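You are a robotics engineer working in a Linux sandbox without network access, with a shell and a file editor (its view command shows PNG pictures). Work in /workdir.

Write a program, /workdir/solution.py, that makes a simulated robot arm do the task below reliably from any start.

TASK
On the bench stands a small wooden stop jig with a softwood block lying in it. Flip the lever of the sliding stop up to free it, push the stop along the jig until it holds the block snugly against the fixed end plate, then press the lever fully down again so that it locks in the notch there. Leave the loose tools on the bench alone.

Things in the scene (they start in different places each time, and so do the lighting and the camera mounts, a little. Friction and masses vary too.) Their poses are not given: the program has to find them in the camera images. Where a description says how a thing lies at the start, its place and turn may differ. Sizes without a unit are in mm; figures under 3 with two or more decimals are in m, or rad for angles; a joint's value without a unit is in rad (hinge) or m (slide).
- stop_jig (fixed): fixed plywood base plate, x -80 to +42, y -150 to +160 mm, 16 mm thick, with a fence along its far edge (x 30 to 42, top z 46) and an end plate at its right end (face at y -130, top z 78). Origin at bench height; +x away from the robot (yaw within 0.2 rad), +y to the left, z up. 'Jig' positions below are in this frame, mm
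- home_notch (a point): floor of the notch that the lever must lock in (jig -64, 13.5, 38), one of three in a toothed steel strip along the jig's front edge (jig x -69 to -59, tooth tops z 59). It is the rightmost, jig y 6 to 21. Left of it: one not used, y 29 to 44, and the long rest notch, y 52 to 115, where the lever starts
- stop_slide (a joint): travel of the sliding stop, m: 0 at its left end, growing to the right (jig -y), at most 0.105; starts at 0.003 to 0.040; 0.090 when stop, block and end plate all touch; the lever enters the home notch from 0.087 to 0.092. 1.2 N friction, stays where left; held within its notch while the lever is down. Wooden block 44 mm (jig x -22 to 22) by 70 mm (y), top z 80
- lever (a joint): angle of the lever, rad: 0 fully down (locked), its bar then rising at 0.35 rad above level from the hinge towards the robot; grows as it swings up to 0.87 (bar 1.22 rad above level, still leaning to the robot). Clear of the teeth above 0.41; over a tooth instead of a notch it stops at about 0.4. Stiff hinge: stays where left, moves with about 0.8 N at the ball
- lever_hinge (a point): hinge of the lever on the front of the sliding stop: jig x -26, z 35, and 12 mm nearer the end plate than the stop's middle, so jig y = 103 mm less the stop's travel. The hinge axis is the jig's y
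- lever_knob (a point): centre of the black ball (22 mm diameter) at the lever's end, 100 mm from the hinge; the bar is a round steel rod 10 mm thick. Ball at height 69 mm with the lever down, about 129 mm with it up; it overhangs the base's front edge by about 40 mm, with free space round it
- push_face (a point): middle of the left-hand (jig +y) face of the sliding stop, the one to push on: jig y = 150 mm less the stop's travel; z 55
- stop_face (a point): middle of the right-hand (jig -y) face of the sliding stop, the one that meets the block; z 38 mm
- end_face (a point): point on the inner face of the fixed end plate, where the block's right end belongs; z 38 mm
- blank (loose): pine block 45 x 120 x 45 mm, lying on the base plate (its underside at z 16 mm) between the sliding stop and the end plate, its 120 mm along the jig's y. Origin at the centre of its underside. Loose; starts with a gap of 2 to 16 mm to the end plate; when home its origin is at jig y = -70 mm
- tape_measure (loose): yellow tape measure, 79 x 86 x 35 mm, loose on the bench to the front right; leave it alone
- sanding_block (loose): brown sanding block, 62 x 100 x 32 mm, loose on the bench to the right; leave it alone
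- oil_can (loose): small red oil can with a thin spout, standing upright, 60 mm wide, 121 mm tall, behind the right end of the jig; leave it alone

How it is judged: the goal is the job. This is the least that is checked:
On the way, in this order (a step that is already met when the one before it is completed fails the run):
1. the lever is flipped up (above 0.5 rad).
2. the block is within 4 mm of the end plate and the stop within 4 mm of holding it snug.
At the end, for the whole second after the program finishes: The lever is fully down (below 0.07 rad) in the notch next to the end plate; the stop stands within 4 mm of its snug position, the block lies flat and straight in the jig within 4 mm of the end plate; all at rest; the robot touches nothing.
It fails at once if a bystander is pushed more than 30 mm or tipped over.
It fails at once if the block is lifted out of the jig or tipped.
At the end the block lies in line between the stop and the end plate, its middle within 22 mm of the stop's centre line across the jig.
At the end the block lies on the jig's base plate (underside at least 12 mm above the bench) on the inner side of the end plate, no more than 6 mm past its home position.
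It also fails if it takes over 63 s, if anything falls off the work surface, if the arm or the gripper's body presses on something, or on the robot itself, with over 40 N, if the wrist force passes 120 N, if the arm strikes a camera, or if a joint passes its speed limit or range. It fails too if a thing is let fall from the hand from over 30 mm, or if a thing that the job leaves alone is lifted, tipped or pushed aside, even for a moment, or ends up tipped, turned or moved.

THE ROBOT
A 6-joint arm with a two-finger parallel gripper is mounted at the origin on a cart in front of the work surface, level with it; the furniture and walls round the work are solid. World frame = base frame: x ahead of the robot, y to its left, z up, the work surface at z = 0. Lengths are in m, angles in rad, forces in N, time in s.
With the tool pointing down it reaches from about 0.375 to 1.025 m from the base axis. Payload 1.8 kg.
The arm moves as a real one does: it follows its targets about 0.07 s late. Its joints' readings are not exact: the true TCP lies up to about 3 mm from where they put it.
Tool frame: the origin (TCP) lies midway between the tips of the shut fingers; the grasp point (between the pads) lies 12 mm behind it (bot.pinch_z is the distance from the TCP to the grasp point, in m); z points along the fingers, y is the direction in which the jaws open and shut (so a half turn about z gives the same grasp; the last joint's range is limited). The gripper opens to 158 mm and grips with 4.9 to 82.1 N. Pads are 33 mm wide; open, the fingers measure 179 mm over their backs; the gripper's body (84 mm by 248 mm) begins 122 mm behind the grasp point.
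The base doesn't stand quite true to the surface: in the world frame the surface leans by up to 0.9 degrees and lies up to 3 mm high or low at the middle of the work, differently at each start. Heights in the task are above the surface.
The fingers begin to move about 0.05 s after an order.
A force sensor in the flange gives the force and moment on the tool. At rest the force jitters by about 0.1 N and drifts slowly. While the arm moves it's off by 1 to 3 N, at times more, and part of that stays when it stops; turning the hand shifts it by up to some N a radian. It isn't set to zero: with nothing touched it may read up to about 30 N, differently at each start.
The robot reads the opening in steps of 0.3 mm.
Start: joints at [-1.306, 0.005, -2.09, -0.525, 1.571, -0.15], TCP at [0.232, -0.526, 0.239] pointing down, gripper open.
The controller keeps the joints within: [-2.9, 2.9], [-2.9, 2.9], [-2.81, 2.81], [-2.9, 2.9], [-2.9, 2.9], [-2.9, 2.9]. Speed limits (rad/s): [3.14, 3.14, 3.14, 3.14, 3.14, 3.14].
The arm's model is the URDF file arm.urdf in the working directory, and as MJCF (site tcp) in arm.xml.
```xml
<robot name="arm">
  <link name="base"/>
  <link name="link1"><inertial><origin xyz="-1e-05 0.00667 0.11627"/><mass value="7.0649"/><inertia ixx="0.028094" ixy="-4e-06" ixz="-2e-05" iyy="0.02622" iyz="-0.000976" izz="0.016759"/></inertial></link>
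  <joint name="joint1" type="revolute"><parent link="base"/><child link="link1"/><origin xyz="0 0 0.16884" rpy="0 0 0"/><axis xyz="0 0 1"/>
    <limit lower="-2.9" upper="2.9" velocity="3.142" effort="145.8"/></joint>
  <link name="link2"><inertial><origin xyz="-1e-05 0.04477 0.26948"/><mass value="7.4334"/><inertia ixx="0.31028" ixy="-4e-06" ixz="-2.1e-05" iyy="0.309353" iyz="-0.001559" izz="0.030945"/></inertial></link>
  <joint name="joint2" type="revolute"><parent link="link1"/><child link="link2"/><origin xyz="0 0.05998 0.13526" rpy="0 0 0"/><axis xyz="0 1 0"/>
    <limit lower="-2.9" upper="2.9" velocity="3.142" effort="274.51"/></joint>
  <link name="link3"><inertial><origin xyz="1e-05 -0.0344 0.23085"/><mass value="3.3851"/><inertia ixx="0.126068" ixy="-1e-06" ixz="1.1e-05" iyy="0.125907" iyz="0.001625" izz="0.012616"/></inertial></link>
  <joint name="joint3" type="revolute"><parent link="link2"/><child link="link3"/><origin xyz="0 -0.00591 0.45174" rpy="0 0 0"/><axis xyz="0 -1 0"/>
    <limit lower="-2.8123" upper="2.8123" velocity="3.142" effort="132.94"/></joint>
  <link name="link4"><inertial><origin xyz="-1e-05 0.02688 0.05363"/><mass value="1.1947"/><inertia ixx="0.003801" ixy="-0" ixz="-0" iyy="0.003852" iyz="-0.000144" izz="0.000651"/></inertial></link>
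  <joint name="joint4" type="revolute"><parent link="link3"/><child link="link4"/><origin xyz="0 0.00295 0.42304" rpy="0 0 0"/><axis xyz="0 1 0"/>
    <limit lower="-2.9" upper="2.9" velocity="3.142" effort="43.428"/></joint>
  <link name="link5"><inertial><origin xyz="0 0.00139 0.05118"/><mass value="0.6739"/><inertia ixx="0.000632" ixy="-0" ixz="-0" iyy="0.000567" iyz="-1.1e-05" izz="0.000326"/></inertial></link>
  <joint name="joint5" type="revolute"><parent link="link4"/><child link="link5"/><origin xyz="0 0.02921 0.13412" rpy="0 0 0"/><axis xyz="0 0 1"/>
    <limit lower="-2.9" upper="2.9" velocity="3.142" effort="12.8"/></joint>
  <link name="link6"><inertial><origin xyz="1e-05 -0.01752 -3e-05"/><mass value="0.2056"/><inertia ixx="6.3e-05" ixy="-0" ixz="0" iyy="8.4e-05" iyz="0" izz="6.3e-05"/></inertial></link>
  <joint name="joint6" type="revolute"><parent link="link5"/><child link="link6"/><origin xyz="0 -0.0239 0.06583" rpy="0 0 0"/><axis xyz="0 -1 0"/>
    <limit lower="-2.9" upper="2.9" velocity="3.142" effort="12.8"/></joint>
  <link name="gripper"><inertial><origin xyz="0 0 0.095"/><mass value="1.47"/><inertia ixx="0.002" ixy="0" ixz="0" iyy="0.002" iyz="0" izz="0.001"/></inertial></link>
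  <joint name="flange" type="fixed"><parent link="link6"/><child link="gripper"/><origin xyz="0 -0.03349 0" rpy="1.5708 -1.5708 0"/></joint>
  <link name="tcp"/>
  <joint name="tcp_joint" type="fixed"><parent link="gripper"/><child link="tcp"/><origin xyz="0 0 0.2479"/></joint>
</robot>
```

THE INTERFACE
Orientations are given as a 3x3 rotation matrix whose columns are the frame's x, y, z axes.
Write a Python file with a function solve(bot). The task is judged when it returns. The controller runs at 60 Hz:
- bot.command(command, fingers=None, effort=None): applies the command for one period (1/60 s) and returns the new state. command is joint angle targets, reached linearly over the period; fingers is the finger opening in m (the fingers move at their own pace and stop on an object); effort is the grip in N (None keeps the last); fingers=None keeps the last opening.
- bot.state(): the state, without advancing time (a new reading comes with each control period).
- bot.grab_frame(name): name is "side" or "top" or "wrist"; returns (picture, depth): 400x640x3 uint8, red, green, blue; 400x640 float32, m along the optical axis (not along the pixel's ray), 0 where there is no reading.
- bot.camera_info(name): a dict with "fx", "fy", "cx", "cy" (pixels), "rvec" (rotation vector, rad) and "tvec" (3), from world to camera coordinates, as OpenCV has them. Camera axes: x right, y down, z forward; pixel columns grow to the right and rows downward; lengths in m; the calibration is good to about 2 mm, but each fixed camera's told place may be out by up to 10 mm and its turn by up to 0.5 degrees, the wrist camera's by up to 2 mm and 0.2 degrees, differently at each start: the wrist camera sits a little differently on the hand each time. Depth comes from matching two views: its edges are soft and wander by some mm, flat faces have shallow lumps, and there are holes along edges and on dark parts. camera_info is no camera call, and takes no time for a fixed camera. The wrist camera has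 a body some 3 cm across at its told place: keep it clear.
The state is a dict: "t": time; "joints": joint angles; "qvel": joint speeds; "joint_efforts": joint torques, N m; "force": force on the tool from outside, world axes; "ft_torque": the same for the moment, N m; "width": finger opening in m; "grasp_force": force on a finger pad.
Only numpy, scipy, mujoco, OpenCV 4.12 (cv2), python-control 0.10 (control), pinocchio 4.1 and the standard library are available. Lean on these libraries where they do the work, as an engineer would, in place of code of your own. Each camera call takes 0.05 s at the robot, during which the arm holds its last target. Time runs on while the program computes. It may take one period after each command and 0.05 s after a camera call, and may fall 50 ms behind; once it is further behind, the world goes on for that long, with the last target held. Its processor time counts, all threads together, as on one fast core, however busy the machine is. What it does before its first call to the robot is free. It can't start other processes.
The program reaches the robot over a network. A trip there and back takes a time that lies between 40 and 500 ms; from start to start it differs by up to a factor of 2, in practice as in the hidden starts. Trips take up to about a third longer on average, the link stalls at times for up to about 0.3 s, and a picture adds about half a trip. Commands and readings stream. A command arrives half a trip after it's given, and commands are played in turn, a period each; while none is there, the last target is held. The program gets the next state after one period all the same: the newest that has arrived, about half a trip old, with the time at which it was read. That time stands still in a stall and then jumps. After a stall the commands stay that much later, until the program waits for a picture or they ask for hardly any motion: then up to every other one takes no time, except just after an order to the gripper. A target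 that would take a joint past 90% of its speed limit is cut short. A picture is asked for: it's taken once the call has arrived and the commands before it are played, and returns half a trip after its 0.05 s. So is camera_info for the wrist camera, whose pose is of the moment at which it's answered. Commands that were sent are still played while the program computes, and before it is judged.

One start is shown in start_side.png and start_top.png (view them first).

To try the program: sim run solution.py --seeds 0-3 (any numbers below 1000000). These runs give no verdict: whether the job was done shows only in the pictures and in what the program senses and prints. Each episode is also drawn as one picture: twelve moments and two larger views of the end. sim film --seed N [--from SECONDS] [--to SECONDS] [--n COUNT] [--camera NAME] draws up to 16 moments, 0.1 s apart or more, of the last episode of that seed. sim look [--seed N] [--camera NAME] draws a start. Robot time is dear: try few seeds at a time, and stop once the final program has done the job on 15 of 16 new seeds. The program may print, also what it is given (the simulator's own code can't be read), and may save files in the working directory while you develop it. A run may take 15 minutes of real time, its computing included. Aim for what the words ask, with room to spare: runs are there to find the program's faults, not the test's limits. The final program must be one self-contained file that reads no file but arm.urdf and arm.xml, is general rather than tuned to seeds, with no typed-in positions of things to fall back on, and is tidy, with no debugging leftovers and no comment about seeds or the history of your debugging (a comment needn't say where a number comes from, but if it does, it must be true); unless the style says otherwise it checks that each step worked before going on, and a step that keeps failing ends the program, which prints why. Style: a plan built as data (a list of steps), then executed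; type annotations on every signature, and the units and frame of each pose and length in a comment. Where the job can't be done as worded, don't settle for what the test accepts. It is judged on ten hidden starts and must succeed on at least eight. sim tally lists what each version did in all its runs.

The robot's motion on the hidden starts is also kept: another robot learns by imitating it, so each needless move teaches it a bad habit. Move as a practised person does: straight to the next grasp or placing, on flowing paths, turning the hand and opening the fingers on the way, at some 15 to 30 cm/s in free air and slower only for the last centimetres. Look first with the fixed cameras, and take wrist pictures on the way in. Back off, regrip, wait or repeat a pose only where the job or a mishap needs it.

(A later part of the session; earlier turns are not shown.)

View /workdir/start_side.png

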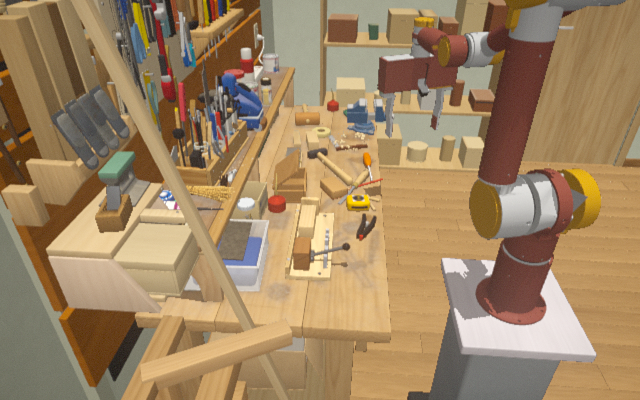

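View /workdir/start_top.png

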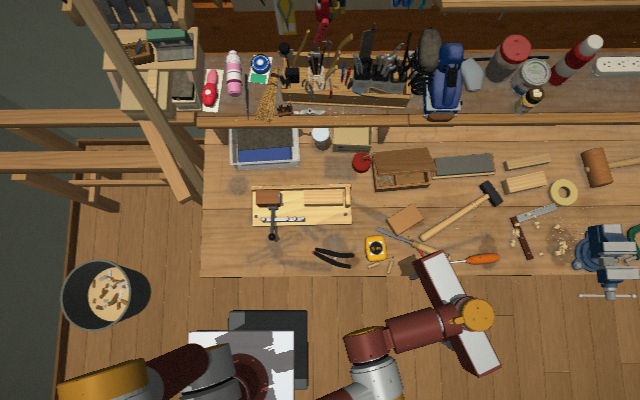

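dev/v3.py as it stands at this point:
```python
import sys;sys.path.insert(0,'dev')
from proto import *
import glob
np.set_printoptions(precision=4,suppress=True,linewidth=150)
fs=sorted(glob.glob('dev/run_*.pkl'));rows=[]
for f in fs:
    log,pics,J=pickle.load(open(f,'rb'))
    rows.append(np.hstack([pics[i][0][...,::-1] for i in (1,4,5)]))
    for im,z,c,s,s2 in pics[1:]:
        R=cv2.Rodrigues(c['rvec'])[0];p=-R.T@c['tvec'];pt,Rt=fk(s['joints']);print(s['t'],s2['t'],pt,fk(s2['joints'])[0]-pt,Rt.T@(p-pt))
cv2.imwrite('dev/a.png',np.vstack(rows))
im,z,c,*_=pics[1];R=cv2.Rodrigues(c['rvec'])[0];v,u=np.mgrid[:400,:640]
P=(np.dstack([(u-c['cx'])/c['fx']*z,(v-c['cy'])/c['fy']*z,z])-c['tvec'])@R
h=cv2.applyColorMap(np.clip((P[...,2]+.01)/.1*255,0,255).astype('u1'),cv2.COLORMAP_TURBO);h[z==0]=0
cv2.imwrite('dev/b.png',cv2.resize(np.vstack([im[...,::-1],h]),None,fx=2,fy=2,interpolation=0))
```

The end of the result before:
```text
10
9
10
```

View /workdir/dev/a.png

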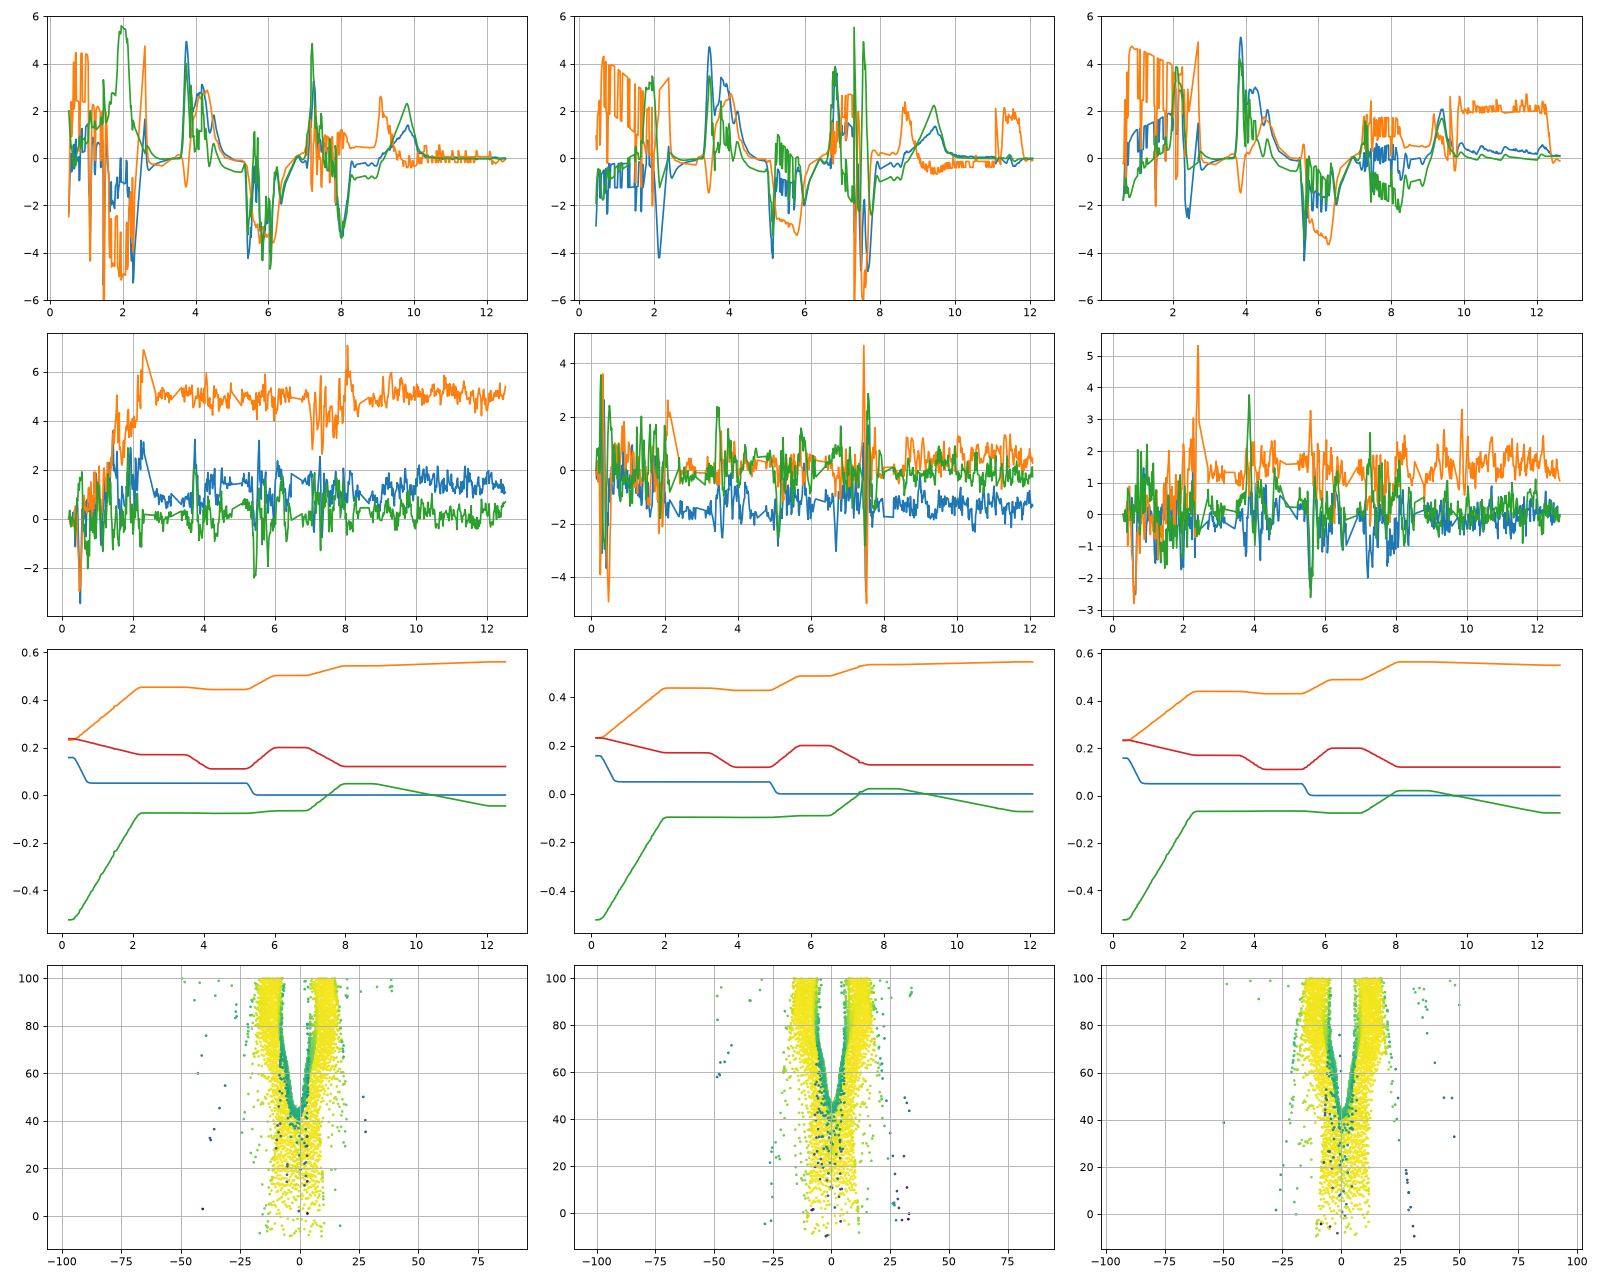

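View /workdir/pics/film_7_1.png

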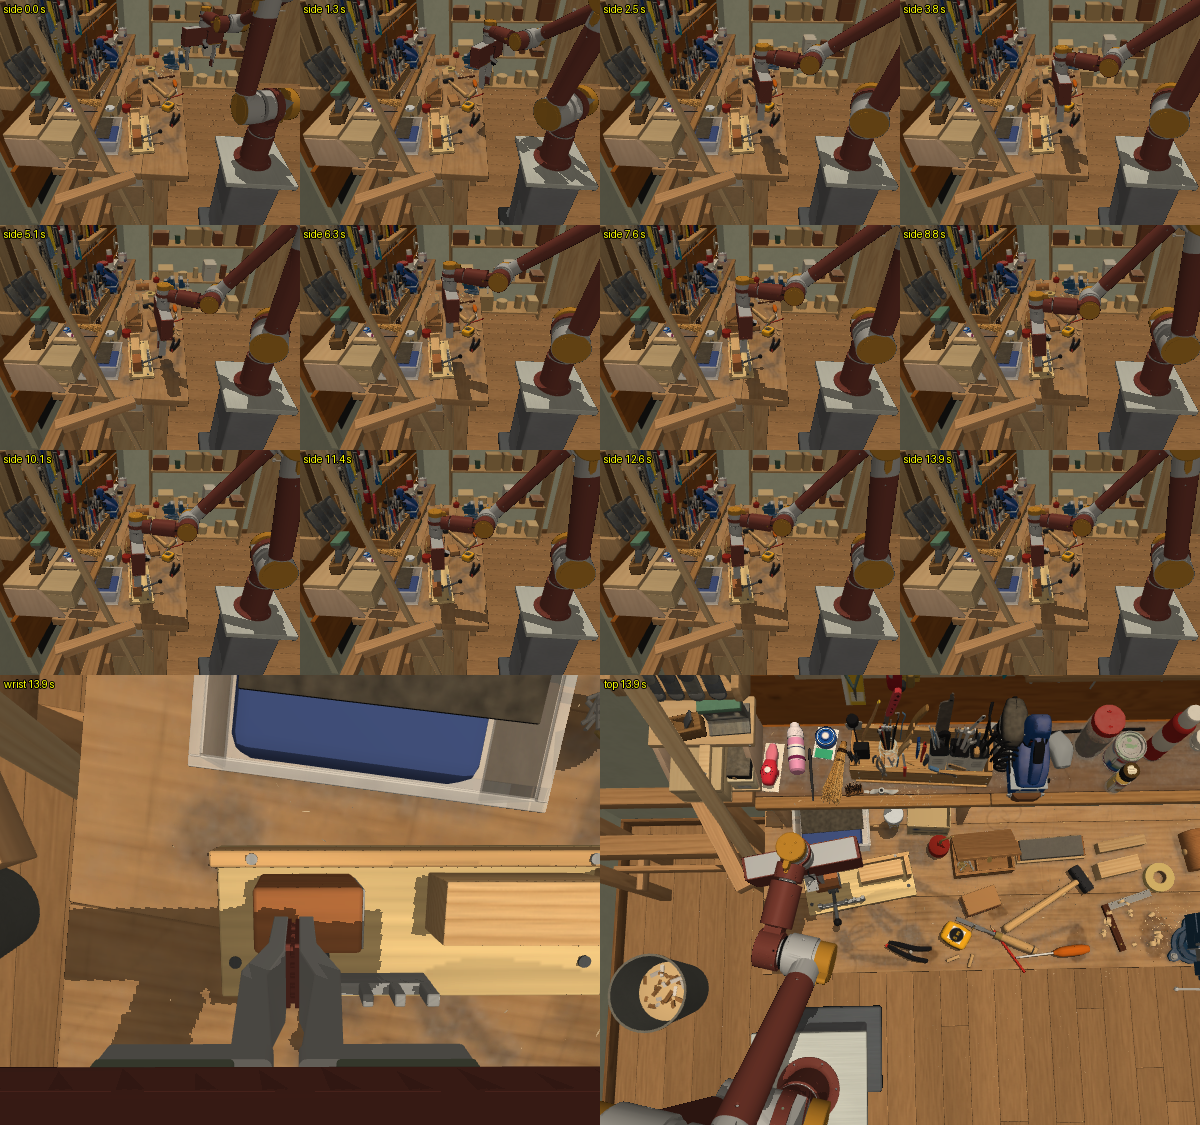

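```bash
cd /workdir; cat > solution.py <<'E'
"""Free the sliding stop of a stop jig, push it snug against the block and lock it again.

Units are m, rad, N and s throughout. Two frames are used:
  world  the robot's base frame: x ahead, y to the left, z up;
  jig    origin at bench height, x away from the robot, y to the left, z normal to the bench.
The hand always points down, and at the jig its jaws open along the jig's y.
"""
from __future__ import annotations

from dataclasses import dataclass, replace
from typing import Any, Callable, Optional, Sequence

import cv2
import mujoco
import numpy as np
from scipy.optimize import least_squares
from scipy.spatial.transform import Rotation

Array = np.ndarray

# ---------------------------------------------------------------- the jig (jig frame, m and rad)

# Boxes are rows of (x min, x max, y min, y max, z top), standing on the bench.
FIXED_BOXES = 1e-3 * np.array([
    (-80, 42, -150, 160, 16),     # base plate
    (30, 42, -150, 160, 46),      # fence
    (-30, 30, -146, -130, 78),    # end plate
    (-69, -59, -2, 123, 38),      # toothed strip, up to the notch floors
    (-69, -59, -2, 6, 59),        # its four teeth
    (-69, -59, 21, 29, 59),
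    (-69, -59, 44, 52, 59),
    (-69, -59, 115, 123, 59),
])
STOP_BOX = 1e-3 * np.array((-22, 22, 80, 150, 80))           # at zero travel
BLOCK_BOX = 1e-3 * np.array((-22.5, 22.5, -130, -10, 61))    # against the end plate
HINGE = np.array((-0.026, 0.103, 0.035))                     # at zero travel
PUSH_FACE_Y = 0.150                                          # at zero travel
LEVER_LENGTH, BALL_RADIUS, BAR_RADIUS = 0.100, 0.011, 0.005
BAR_RISE = 0.35          # slope of the bar with the lever fully down
LEVER_RAISED = 0.80      # lever angle to flip to, just short of its end stop
LEVER_FREE = 0.60        # lever angle above which it is well clear of the teeth
LEVER_LOCKED = 0.05      # lever angle below which it is fully down
TYPICAL_TRAVEL, TYPICAL_GAP = 0.022, 0.009    # middles of the ranges that stop and block start in
SNUG_TRAVEL = 0.090      # travel at which stop, block and end plate all touch

# ---------------------------------------------------------------- the hand (m, N, m/s)

PERIOD = 1 / 60          # s, one control period
BLEND_PERIODS = 19       # corners and speed changes are rounded over this many periods
OPENING = 0.050          # jaw opening for straddling the ball
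FINGER_BACK = 0.0105     # from the TCP to the back of a shut finger
BALL_DEPTH = 0.015       # how far the TCP reaches below the centre of the held ball
PUSH_HEIGHT = 0.052      # jig z of the fingertips while they push the stop
VIEW_X, VIEW_Z = -0.110, 0.180    # jig x and z of the TCP for a wrist picture of the whole jig
LIGHT_GRIP, FIRM_GRIP = 7.0, 40.0
TRAVEL_SPEED, NEAR_SPEED, WORK_SPEED, FEEL_SPEED = 0.28, 0.18, 0.11, 0.018
MAX_TRIES = 3


class StepFailed(Exception):
    """A step did not have its effect; the message says what was sensed."""


@dataclass(frozen=True)
class Scene:
    """The jig's pose and the state of its moving parts."""
    origin: Array      # m, the jig's origin in the world frame
    axes: Array        # 3x3, columns are the jig's axes in the world frame
    travel: float      # m, of the stop along jig -y
    lever: float       # rad, 0 fully down
    gap: float         # m, between block and end plate along jig y

    def to_world(self, point: Sequence[float]) -> Array:
        """A point in the jig frame (m), in the world frame (m)."""
        return self.origin + self.axes @ np.asarray(point)

    def to_jig(self, points: Array) -> Array:
        """Points in the world frame (m), in the jig frame (m)."""
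        return (points - self.origin) @ self.axes

    @property
    def yaw(self) -> float:
        """Heading of the jig's x axis about world z, rad."""
        return float(np.arctan2(self.axes[1, 0], self.axes[0, 0]))

    @property
    def locked_home(self) -> bool:
        """Whether the lever is down in the home notch with the block held snug."""
        return self.lever < LEVER_LOCKED and abs(self.travel - SNUG_TRAVEL) < 0.004 and self.gap < 0.004

    def describe(self) -> str:
        return f"lever {self.lever:.2f} rad, stop at {self.travel * 1e3:.1f} mm, gap {self.gap * 1e3:.1f} mm"


def hinge_at(travel: float) -> Array:
    """The lever's hinge (m, jig frame) at a travel of the stop (m)."""
    return HINGE - (0.0, travel, 0.0)


def bar_direction(lever: float) -> Array:
    """Unit vector from hinge to ball (jig frame) at a lever angle (rad)."""
    return np.array((-np.cos(BAR_RISE + lever), 0.0, np.sin(BAR_RISE + lever)))


def lever_angle_of(points: Array) -> Array:
    """The lever angles (rad) at which the bar points at the given points (m, jig frame)."""
    return np.arctan2(points[..., 2] - HINGE[2], HINGE[0] - points[..., 0]) - BAR_RISE


def grip_point(travel: float, lever: float) -> Array:
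    """The TCP (m, jig frame) that holds the ball at a travel (m) and lever angle (rad)."""
    return hinge_at(travel) + LEVER_LENGTH * bar_direction(lever) - (0.0, 0.0, BALL_DEPTH)


# ---------------------------------------------------------------- perception

def take_cloud(bot: Any, camera: str, stride: int) -> Array:
    """Every stride-th depth pixel of a camera, as points (m, world frame)."""
    _, depth = bot.grab_frame(camera)
    info = bot.camera_info(camera)
    rows, cols = np.mgrid[:depth.shape[0]:stride, :depth.shape[1]:stride]
    z = depth[::stride, ::stride]
    points = np.dstack(((cols - info["cx"]) / info["fx"] * z, (rows - info["cy"]) / info["fy"] * z, z))
    return (points[z > 0] - np.asarray(info["tvec"])) @ Rotation.from_rotvec(info["rvec"]).as_matrix()


def jig_boxes(travel: float, gap: float, block_x: float = 0.0) -> Array:
    """All boxes of the jig for a stop travel, block gap and block offset across the jig (m, jig frame)."""
    return np.vstack((FIXED_BOXES, STOP_BOX - (0, 0, travel, travel, 0), BLOCK_BOX + (block_x, block_x, gap, gap, 0)))


def fit_bench(cloud: Array) -> Array:
    """The bench as z = a x + b y + c (m, world frame); returns (a, b, c)."""
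    near = cloud[np.abs(cloud[:, 2]) < 0.04][::5]
    if len(near) < 200:
        raise StepFailed("the bench is not in view")
    design = np.column_stack((near[:, :2], np.ones(len(near))))
    plane = np.array((0.0, 0.0, np.median(near[:, 2])))
    for tolerance in (0.015, 0.008, 0.005, 0.004):
        inliers = np.abs(design @ plane - near[:, 2]) < tolerance
        plane = np.linalg.lstsq(design[inliers], near[inliers, 2], rcond=None)[0]
    return plane


def find_jig(cloud: Array) -> Scene:
    """Find the jig roughly, by matching its relief over a height map of a cloud (m, world frame)."""
    cell, corner, shape = 0.004, np.array((0.25, -0.70)), (160, 350)    # the map: m, world x-y, cells
    index = np.floor((cloud[:, :2] - corner) / cell).astype(int)
    inside = np.all((index >= 0) & (index < shape), axis=1)
    cloud, flat = cloud[inside], np.ravel_multi_index(index[inside].T, shape)
    plane = fit_bench(cloud)
    heights = np.clip(cloud[:, 2] - cloud[:, :2] @ plane[:2] - plane[2], -0.01, 0.10)
    total, count = (cv2.GaussianBlur(np.bincount(flat, w, np.prod(shape)).reshape(shape).astype(np.float32), (0, 0), 0.8)
                    for w in (heights, None))
    height_map = total / (count + 1e-3)

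    offset = np.array((36, 48))    # cells from the template's corner to the jig's origin
    dx, dy = np.mgrid[-offset[0]:22, -offset[1]:49] * cell
    matches = []
    for yaw in np.linspace(-0.24, 0.24, 13):
        x, y = np.cos(yaw) * dx + np.sin(yaw) * dy, np.cos(yaw) * dy - np.sin(yaw) * dx
        relief = np.max([((x > x0) & (x < x1) & (y > y0) & (y < y1)) * top
                         for x0, x1, y0, y1, top in jig_boxes(TYPICAL_TRAVEL, TYPICAL_GAP)], axis=0)
        mask = ((x > -0.100) & (x < 0.052) & (y > -0.160) & (y < 0.175)).astype(np.float32)
        template = cv2.GaussianBlur(relief.astype(np.float32), (0, 0), 1.0)
        error, _, (col, row), _ = cv2.minMaxLoc(cv2.matchTemplate(height_map, template, cv2.TM_SQDIFF, mask=mask))
        matches.append((np.sqrt(error / mask.sum()), yaw, row, col))
    rms, yaw, row, col = min(matches)
    if rms > 0.018:
        raise StepFailed(f"nothing on the bench has the jig's shape (best match {rms * 1e3:.0f} mm rms)")
    xy = corner + (offset + (row, col) + 0.5) * cell
    return Scene(np.append(xy, xy @ plane[:2] + plane[2]), Rotation.from_euler("z", yaw).as_matrix(),
                 TYPICAL_TRAVEL, 0.0, TYPICAL_GAP)


def surface_distance(points: Array, travel: float, lever: float, gap: float, block_x: float) -> Array:
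    """Signed distances (m) of points (m, jig frame) from the model of bench, jig, block and lever."""
    x, y, z = points.T
    x0, x1, y0, y1, top = jig_boxes(travel, gap, block_x).T[:, :, None]
    beyond = np.maximum(x0 - x, x - x1), np.maximum(y0 - y, y - y1), z - top
    outside = np.sqrt(sum(np.maximum(b, 0.0) ** 2 for b in beyond))
    boxes = outside + np.minimum(np.maximum(np.maximum(beyond[0], beyond[1]), beyond[2]), 0.0)
    from_hinge, direction = points - hinge_at(travel), bar_direction(lever)
    along = np.clip(from_hinge @ direction, 0.0, LEVER_LENGTH)
    bar = np.linalg.norm(from_hinge - along[:, None] * direction, axis=1) - BAR_RADIUS
    ball = np.linalg.norm(from_hinge - LEVER_LENGTH * direction, axis=1) - BALL_RADIUS
    return np.min((z, boxes.min(axis=0), bar, ball), axis=0)


def fit_jig(cloud: Array, guess: Scene) -> Scene:
    """Measure the jig's pose, stop, lever and block from a close cloud (m, world frame)."""
    points = guess.to_jig(cloud)
    points = points[np.all((points > (-0.145, -0.165, -0.025)) & (points < (0.055, 0.180, 0.150)), axis=1)]
    if len(points) < 2000:
        raise StepFailed("the jig is not in the wrist camera's view")
    level = np.percentile(points[points[:, 0] < -0.095, 2], 40)    # m, jig z at which the bench appears
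    x, y, z = (points - (0.0, 0.0, level)).T

    stop_top = (np.abs(x) < 0.020) & (y > -0.060) & (np.abs(z - STOP_BOX[4]) < 0.007)
    if stop_top.sum() < 40:
        raise StepFailed("the stop is not to be seen")
    travel = STOP_BOX[2:4].mean() - np.median(y[stop_top])
    reach = np.hypot(x - HINGE[0], z - HINGE[2])
    on_lever = (np.abs(y - hinge_at(travel)[1]) < 0.015) & (x < -0.040) & (z > 0.050) & (np.abs(reach - 0.090) < 0.025)
    if on_lever.sum() < 10:
        raise StepFailed("the lever is not to be seen")
    lever = np.median(lever_angle_of(np.column_stack((x, y, z))[on_lever])) - BAR_RADIUS / LEVER_LENGTH
    keep_one_in = np.where(on_lever, 1, np.where(z > 0.025, 3, 7))
    points = points[np.arange(len(points)) % keep_one_in == 0]

    def residuals(p: Array) -> Array:
        """p: the jig's shift (m) and turn (rad) from the guess, then travel, lever, gap and block offset."""
        return surface_distance((points - p[:3]) @ Rotation.from_rotvec(p[3:6]).as_matrix(), *p[6:])

    p = np.array((0, 0, level, 0, 0, 0, travel, lever, guess.gap, 0))
    for loss, scale in (("soft_l1", 0.003), ("cauchy", 0.0015)):
        fit = least_squares(residuals, p, loss=loss, f_scale=scale, ftol=2e-3, max_nfev=12,
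                            x_scale=(1, 1, 1, 8, 8, 8, 1, 10, 1, 1))
        p = fit.x
    share = np.mean(np.abs(fit.fun) < 0.003)
    if share < 0.75:
        raise StepFailed(f"only {share:.0%} of the wrist camera's points lie on the jig's model")
    return Scene(guess.to_world(p[:3]), guess.axes @ Rotation.from_rotvec(p[3:6]).as_matrix(), *p[6:9])


# ---------------------------------------------------------------- motion

@dataclass(frozen=True)
class Waypoint:
    point: Sequence[float]              # m, the TCP in the jig frame
    speed: float                        # m/s on the way to it
    opening: Optional[float] = None     # m, jaw opening ordered on passing it


class Arm:
    """Streams smooth paths of the downward-pointing hand and reads where it is."""

    def __init__(self, bot: Any) -> None:
        self.bot = bot
        self.model = mujoco.MjModel.from_xml_path("arm.xml")
        self.data = mujoco.MjData(self.model)
        self.state = bot.state()
        self.joints = np.array(self.state["joints"])    # rad, the last joint target
        position, axes = self.forward(self.joints)
        self.target = np.append(position, np.arctan2(axes[1, 0], axes[0, 0]))    # world x, y, z (m), yaw (rad)
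        self.forces = [np.array(self.state["force"])]    # N, world axes, one per period

    def forward(self, joints: Array) -> tuple[Array, Array]:
        """The TCP's position (m) and axes in the world frame for joint angles (rad)."""
        self.data.qpos[:] = joints
        mujoco.mj_kinematics(self.model, self.data)
        return self.data.site_xpos[0].copy(), self.data.site_xmat[0].reshape(3, 3).copy()

    @property
    def position(self) -> Array:
        """The TCP as last read (m, world frame)."""
        return self.forward(self.state["joints"])[0]

    def force(self, periods: int) -> Array:
        """Mean force reading over the last periods (N, world axes, not zeroed)."""
        return np.mean(self.forces[-periods:], axis=0)

    def tick(self, opening: Optional[float] = None) -> None:
        """Send the current target for one period, and a jaw opening (m) if given."""
        axes = Rotation.from_euler("z", self.target[3]).as_matrix() @ np.diag((1.0, -1.0, -1.0))
        jacobian = np.zeros((6, 6))
        position, now = self.forward(self.joints)
        mujoco.mj_comPos(self.model, self.data)
        mujoco.mj_jacSite(self.model, self.data, jacobian[:3], jacobian[3:], 0)
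        error = np.append(self.target[:3] - position, Rotation.from_matrix(axes @ now.T).as_rotvec())
        self.joints = self.joints + np.clip(np.linalg.solve(jacobian, error), -2.0 * PERIOD, 2.0 * PERIOD)
        effort = None if opening is None else FIRM_GRIP if opening == 0.0 else LIGHT_GRIP
        self.state = self.bot.command(self.joints, opening, effort)
        self.forces.append(np.array(self.state["force"]))

    def wait(self, done: Callable[[], bool], timeout: float, opening: Optional[float] = None) -> bool:
        """Hold the target until done() or the timeout (s); returns whether it was done."""
        for _ in range(round(timeout / PERIOD)):
            self.tick(opening)
            opening = None
            if done():
                return True
        return False

    def follow(self, scene: Scene, path: Sequence[Waypoint], opening: Optional[float] = None,
               until: Callable[[], bool] = lambda: False) -> bool:
        """Flow along a path, with a jaw opening (m) ordered at the start; True if until() cut it short."""
        poses = np.array([self.target] + [np.append(scene.to_world(w.point), scene.yaw) for w in path])
        legs = np.linalg.norm(np.diff(poses[:, :3], axis=0), axis=1) / [w.speed for w in path]
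        passing = np.append(0.0, np.cumsum(np.maximum(legs / PERIOD, 1e-3)))    # in periods
        ticks = np.arange(1 - BLEND_PERIODS, passing[-1] + BLEND_PERIODS)
        window = np.hanning(BLEND_PERIODS + 2)[1:-1]
        samples = np.column_stack([np.convolve(np.interp(ticks, passing, column), window / window.sum(), "valid")
                                   for column in poses.T])
        orders = {0: opening}
        orders.update({int(n) + BLEND_PERIODS // 2: w.opening for n, w in zip(passing[1:], path) if w.opening is not None})
        for n, self.target in enumerate(samples):
            self.tick(orders.get(n))
            if until():
                return True
        return False


# ---------------------------------------------------------------- the job

class Job:
    """The steps of the job. Each raises StepFailed unless it senses that it worked."""

    def __init__(self, bot: Any) -> None:
        self.bot = bot
        self.arm = Arm(bot)
        self.scene: Optional[Scene] = None

    def hand(self) -> Array:
        """The TCP as last read (m, jig frame)."""
        return self.scene.to_jig(self.arm.position)

    def held_lever_angle(self) -> float:
        """The lever angle (rad) that goes with the hand's place while it holds the ball."""
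        return float(lever_angle_of(self.hand() + (0.0, 0.0, BALL_DEPTH)))

    def arc(self, travel: float, start: float, end: float, speed: float) -> list[Waypoint]:
        """The hand's path that swings the lever from start to end (rad) at a travel (m) and speed (m/s)."""
        return [Waypoint(grip_point(travel, angle), speed) for angle in np.linspace(start, end, 9)[1:]]

    def take_ball(self) -> None:
        """Shut the jaws lightly on the ball between them."""
        arm = self.arm
        arm.wait(lambda: arm.state["grasp_force"] > 2.0 or arm.state["width"] < BALL_RADIUS, 1.5, BALL_RADIUS / 2)
        self.check_ball("the jaws missed the ball")

    def check_ball(self, message: str) -> None:
        width = self.arm.state["width"]
        if not -0.005 < width - 2 * BALL_RADIUS < 0.012:
            raise StepFailed(f"{message} (opening {width * 1e3:.0f} mm)")

    def release_ball(self) -> None:
        """Open the jaws, and return as soon as they have begun to part."""
        parted = min(self.arm.state["width"] + 0.001, OPENING - 0.002)    # m
        if not self.arm.wait(lambda: self.arm.state["width"] > parted, 1.5, OPENING):
            raise StepFailed("the jaws do not open")

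    def locate(self) -> None:
        """Find the jig with the overhead camera."""
        self.scene = find_jig(take_cloud(self.bot, "top", 1))

    def look(self) -> None:
        """Bring the hand over the lever, rising first if it is low, and measure the jig from there."""
        scene, hand = self.scene, self.hand()
        path = [Waypoint((VIEW_X, hinge_at(scene.travel)[1], VIEW_Z), TRAVEL_SPEED)]
        if hand[2] < 0.150:
            path.insert(0, Waypoint((hand[0], hand[1], 0.150), NEAR_SPEED))
            self.arm.follow(scene, [replace(path[0], opening=OPENING), replace(path[1], speed=NEAR_SPEED)])
        else:
            self.arm.follow(scene, path, OPENING)
        self.scene = fit_jig(take_cloud(self.bot, "wrist", 2), scene)

    def flip_lever(self) -> None:
        """Take the ball from above and swing the lever up."""
        scene, arm = self.scene, self.arm
        grip = grip_point(scene.travel, scene.lever)
        arm.follow(scene, [Waypoint(grip + (0.0, 0.0, 0.040), NEAR_SPEED), Waypoint(grip, WORK_SPEED)])
        self.take_ball()
        arm.follow(scene, self.arc(scene.travel, scene.lever, LEVER_RAISED, WORK_SPEED))
        self.check_ball("the ball slipped from the jaws on the way up")
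        self.release_ball()
        angle = self.held_lever_angle()
        if angle < LEVER_FREE:
            raise StepFailed(f"the lever only rose to {angle:.2f} rad")
        self.scene = replace(scene, lever=LEVER_RAISED)

    def push_stop(self) -> None:
        """Go round behind the stop and push it with the shut fingers until the block bears on the end plate."""
        scene, arm = self.scene, self.arm
        behind = PUSH_FACE_Y - scene.travel + FINGER_BACK + 0.016    # m, jig y of the TCP before the push
        snug = PUSH_FACE_Y - SNUG_TRAVEL + FINGER_BACK               # m, jig y of the TCP at its end
        unloaded: list[Array] = []

        def bears() -> bool:
            """Whether the stop pushes back harder than sliding explains."""
            x, y, z = self.hand()
            if z > PUSH_HEIGHT + 0.010 or y > behind - 0.008:
                unloaded[:] = [arm.force(20)]
            load = (arm.force(3) - unloaded[0]) @ scene.axes[:, 1]
            return load > (6.5 if y < snug + 0.008 else 15.0)

        stopped = arm.follow(scene, [
            Waypoint((-0.022, hinge_at(scene.travel)[1], 0.112), NEAR_SPEED, opening=0.0),
            Waypoint((0.0, behind, 0.100), NEAR_SPEED),
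            Waypoint((0.0, behind, PUSH_HEIGHT), NEAR_SPEED),
            Waypoint((0.0, snug + 0.008, PUSH_HEIGHT), WORK_SPEED),
            Waypoint((0.0, snug - 0.007, PUSH_HEIGHT), FEEL_SPEED),
        ], until=bears) or arm.wait(bears, 0.6)
        travel = PUSH_FACE_Y + FINGER_BACK - self.hand()[1]
        self.scene = replace(scene, travel=travel, gap=0.0)
        if not stopped or abs(travel - SNUG_TRAVEL) > 0.006:
            raise StepFailed(f"the stop {'jammed' if stopped else 'met no resistance'} at {travel * 1e3:.0f} mm")

    def press_lever(self) -> None:
        """Take the ball from behind and press the lever down until it bottoms in the notch."""
        scene, arm = self.scene, self.arm
        travel = scene.travel + 0.001    # m; leaning towards the end plate keeps the stop snug
        grip = grip_point(travel, scene.lever)
        clear = PUSH_FACE_Y - scene.travel + FINGER_BACK + 0.008    # m, jig y of the TCP off the push face
        arm.follow(scene, [
            Waypoint((0.0, clear, PUSH_HEIGHT + 0.004), WORK_SPEED),
            Waypoint((0.0, clear, 0.098), NEAR_SPEED, opening=OPENING),
            Waypoint((-0.012, grip[1], grip[2]), NEAR_SPEED),
            Waypoint(grip, WORK_SPEED),
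        ])
        unloaded = arm.force(12)
        self.take_ball()

        def bottoms() -> bool:
            """Whether the lever resists further swinging."""
            angle = self.held_lever_angle()
            upwards = scene.axes @ bar_direction(angle + np.pi / 2)
            return angle < 0.5 and (arm.force(3) - unloaded) @ upwards > 5.0

        path = self.arc(travel, scene.lever, 0.06, WORK_SPEED) + self.arc(travel, 0.06, -0.07, 1.5 * FEEL_SPEED)
        stopped = arm.follow(scene, path, until=bottoms) or arm.wait(bottoms, 0.4)
        angle = self.held_lever_angle()
        self.release_ball()
        if angle > 0.12:
            raise StepFailed(f"the lever stuck at {angle:.2f} rad")

    def inspect(self) -> None:
        """Withdraw the hand upwards and confirm the result."""
        self.look()
        if not self.scene.locked_home:
            raise StepFailed(f"the stop is not locked home: {self.scene.describe()}")


@dataclass(frozen=True)
class Step:
    name: str
    action: Callable[[Job], None]
    needed: Callable[[Optional[Scene]], bool] = lambda scene: True


PLAN = [
    Step("find the jig", Job.locate, lambda scene: scene is None),
    Step("look at the jig closely", Job.look),
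    Step("flip the lever up", Job.flip_lever, lambda scene: scene.lever < LEVER_FREE and not scene.locked_home),
    Step("push the stop snug", Job.push_stop, lambda scene: not scene.locked_home),
    Step("press the lever down", Job.press_lever, lambda scene: not scene.locked_home),
    Step("check the result", Job.inspect, lambda scene: not scene.locked_home),
]


def solve(bot: Any) -> None:
    """Run the plan; after a failed step, look again and take it up from what is seen."""
    job = Job(bot)
    failures = {step.name: 0 for step in PLAN}
    while True:
        try:
            for step in PLAN:
                if step.needed(job.scene):
                    step.action(job)
        except StepFailed as reason:
            failures[step.name] += 1
            print(f"Could not {step.name}: {reason}")
            if failures[step.name] == MAX_TRIES:
                print(f"Giving up after {MAX_TRIES} tries.")
                return
        else:
            print(f"Done: {job.scene.describe()}")
            return
E
cat > dev/t.py <<'E'
import sys;sys.path.insert(0,'.')
from solution import *
import pickle,glob,time
import matplotlib;matplotlib.use('Agg');import matplotlib.pyplot as plt
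np.set_printoptions(precision=4,suppress=True,linewidth=150)
class B:
    def __init__(s,p):s.p=p
    def grab_frame(s,n):return s.p[0],s.p[1]
    def camera_info(s,n):return s.p[2]
fig,ax=plt.subplots(3,2,figsize=(20,18))
for k,f in enumerate(sorted(glob.glob('dev/run_*.pkl'))):
    log,pics,J=pickle.load(open(f,'rb'))
    t=time.time();g=find_jig(take_cloud(B(pics[0]),'top',1));print(g.origin,g.yaw,time.time()-t)
    for i in (4,2,1):
        t=time.time()
        try:s=fit_jig(take_cloud(B(pics[i]),'wrist',2),g)
        except StepFailed as e:print(e);continue
        print(' ',s.origin,s.yaw,s.axes[:,2],s.describe(),time.time()-t)
    P=s.to_jig(take_cloud(B(pics[1]),'wrist',1));P=P[(abs(P[:,0]+.04)<.11)&(abs(P[:,1])<.18)&(P[:,2]<.14)&(P[:,2]>-.02)]
    d=surface_distance(P,s.travel,s.lever,s.gap,0);print(np.mean(abs(d)<.003))
    ax[k,0].scatter(-P[:,1],P[:,0],c=P[:,2],s=2,cmap='turbo');ax[k,1].scatter(-P[:,1],P[:,0],c=d,s=2,cmap='coolwarm',vmin=-.004,vmax=.004)
    for x0,x1,y0,y1,_ in jig_boxes(s.travel,s.gap):ax[k,0].plot([-y0,-y1,-y1,-y0,-y0],[x0,x0,x1,x1,x0],'k',lw=.7)
plt.tight_layout();plt.savefig('dev/a.png',dpi=85)
E
OMP_NUM_THREADS=1 python dev/t.py
```

View /workdir/dev/a.png

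```text
[ 0.576  -0.134  -0.0013] 0.16 0.2675895690917969
the lever is not to be seen
  [ 0.5767 -0.1419 -0.0028] 0.18240786932825678 [ 0.019  -0.0051  0.9998] lever -0.01 rad, stop at 23.6 mm, gap 8.1 mm 0.21529436111450195
  [ 0.5786 -0.1421 -0.0027] 0.1825510631300185 [ 0.0178 -0.0039  0.9998] lever -0.01 rad, stop at 24.4 mm, gap 7.9 mm 0.22849392890930176
0.9540199945424326
[ 0.556  -0.162   0.0068] 0.12 0.17709016799926758
the lever is not to be seen
  [ 0.55   -0.1461 -0.0003] 0.1263401299013631 [-0.0071 -0.011   0.9999] lever 0.00 rad, stop at 35.5 mm, gap 11.5 mm 0.20059990882873535
  [ 0.5539 -0.1472  0.0017] 0.13001629127067094 [-0.0093 -0.0086  0.9999] lever 0.00 rad, stop at 36.2 mm, gap 11.6 mm 0.19615578651428223
0.9563105596203283
[ 0.536  -0.158   0.0107] -0.15999999999999995 0.17397379875183105
the lever is not to be seen
  [ 0.5231 -0.1631 -0.0019] -0.16198152351735332 [ 0.0025 -0.0154  0.9999] lever 0.02 rad, stop at 12.4 mm, gap 12.0 mm 0.268993616104126
  [ 0.5253 -0.1641 -0.0009] -0.16452432529520317 [ 0.0013 -0.013   0.9999] lever 0.02 rad, stop at 12.5 mm, gap 11.9 mm 0.2635660171508789
0.924252689130564
```

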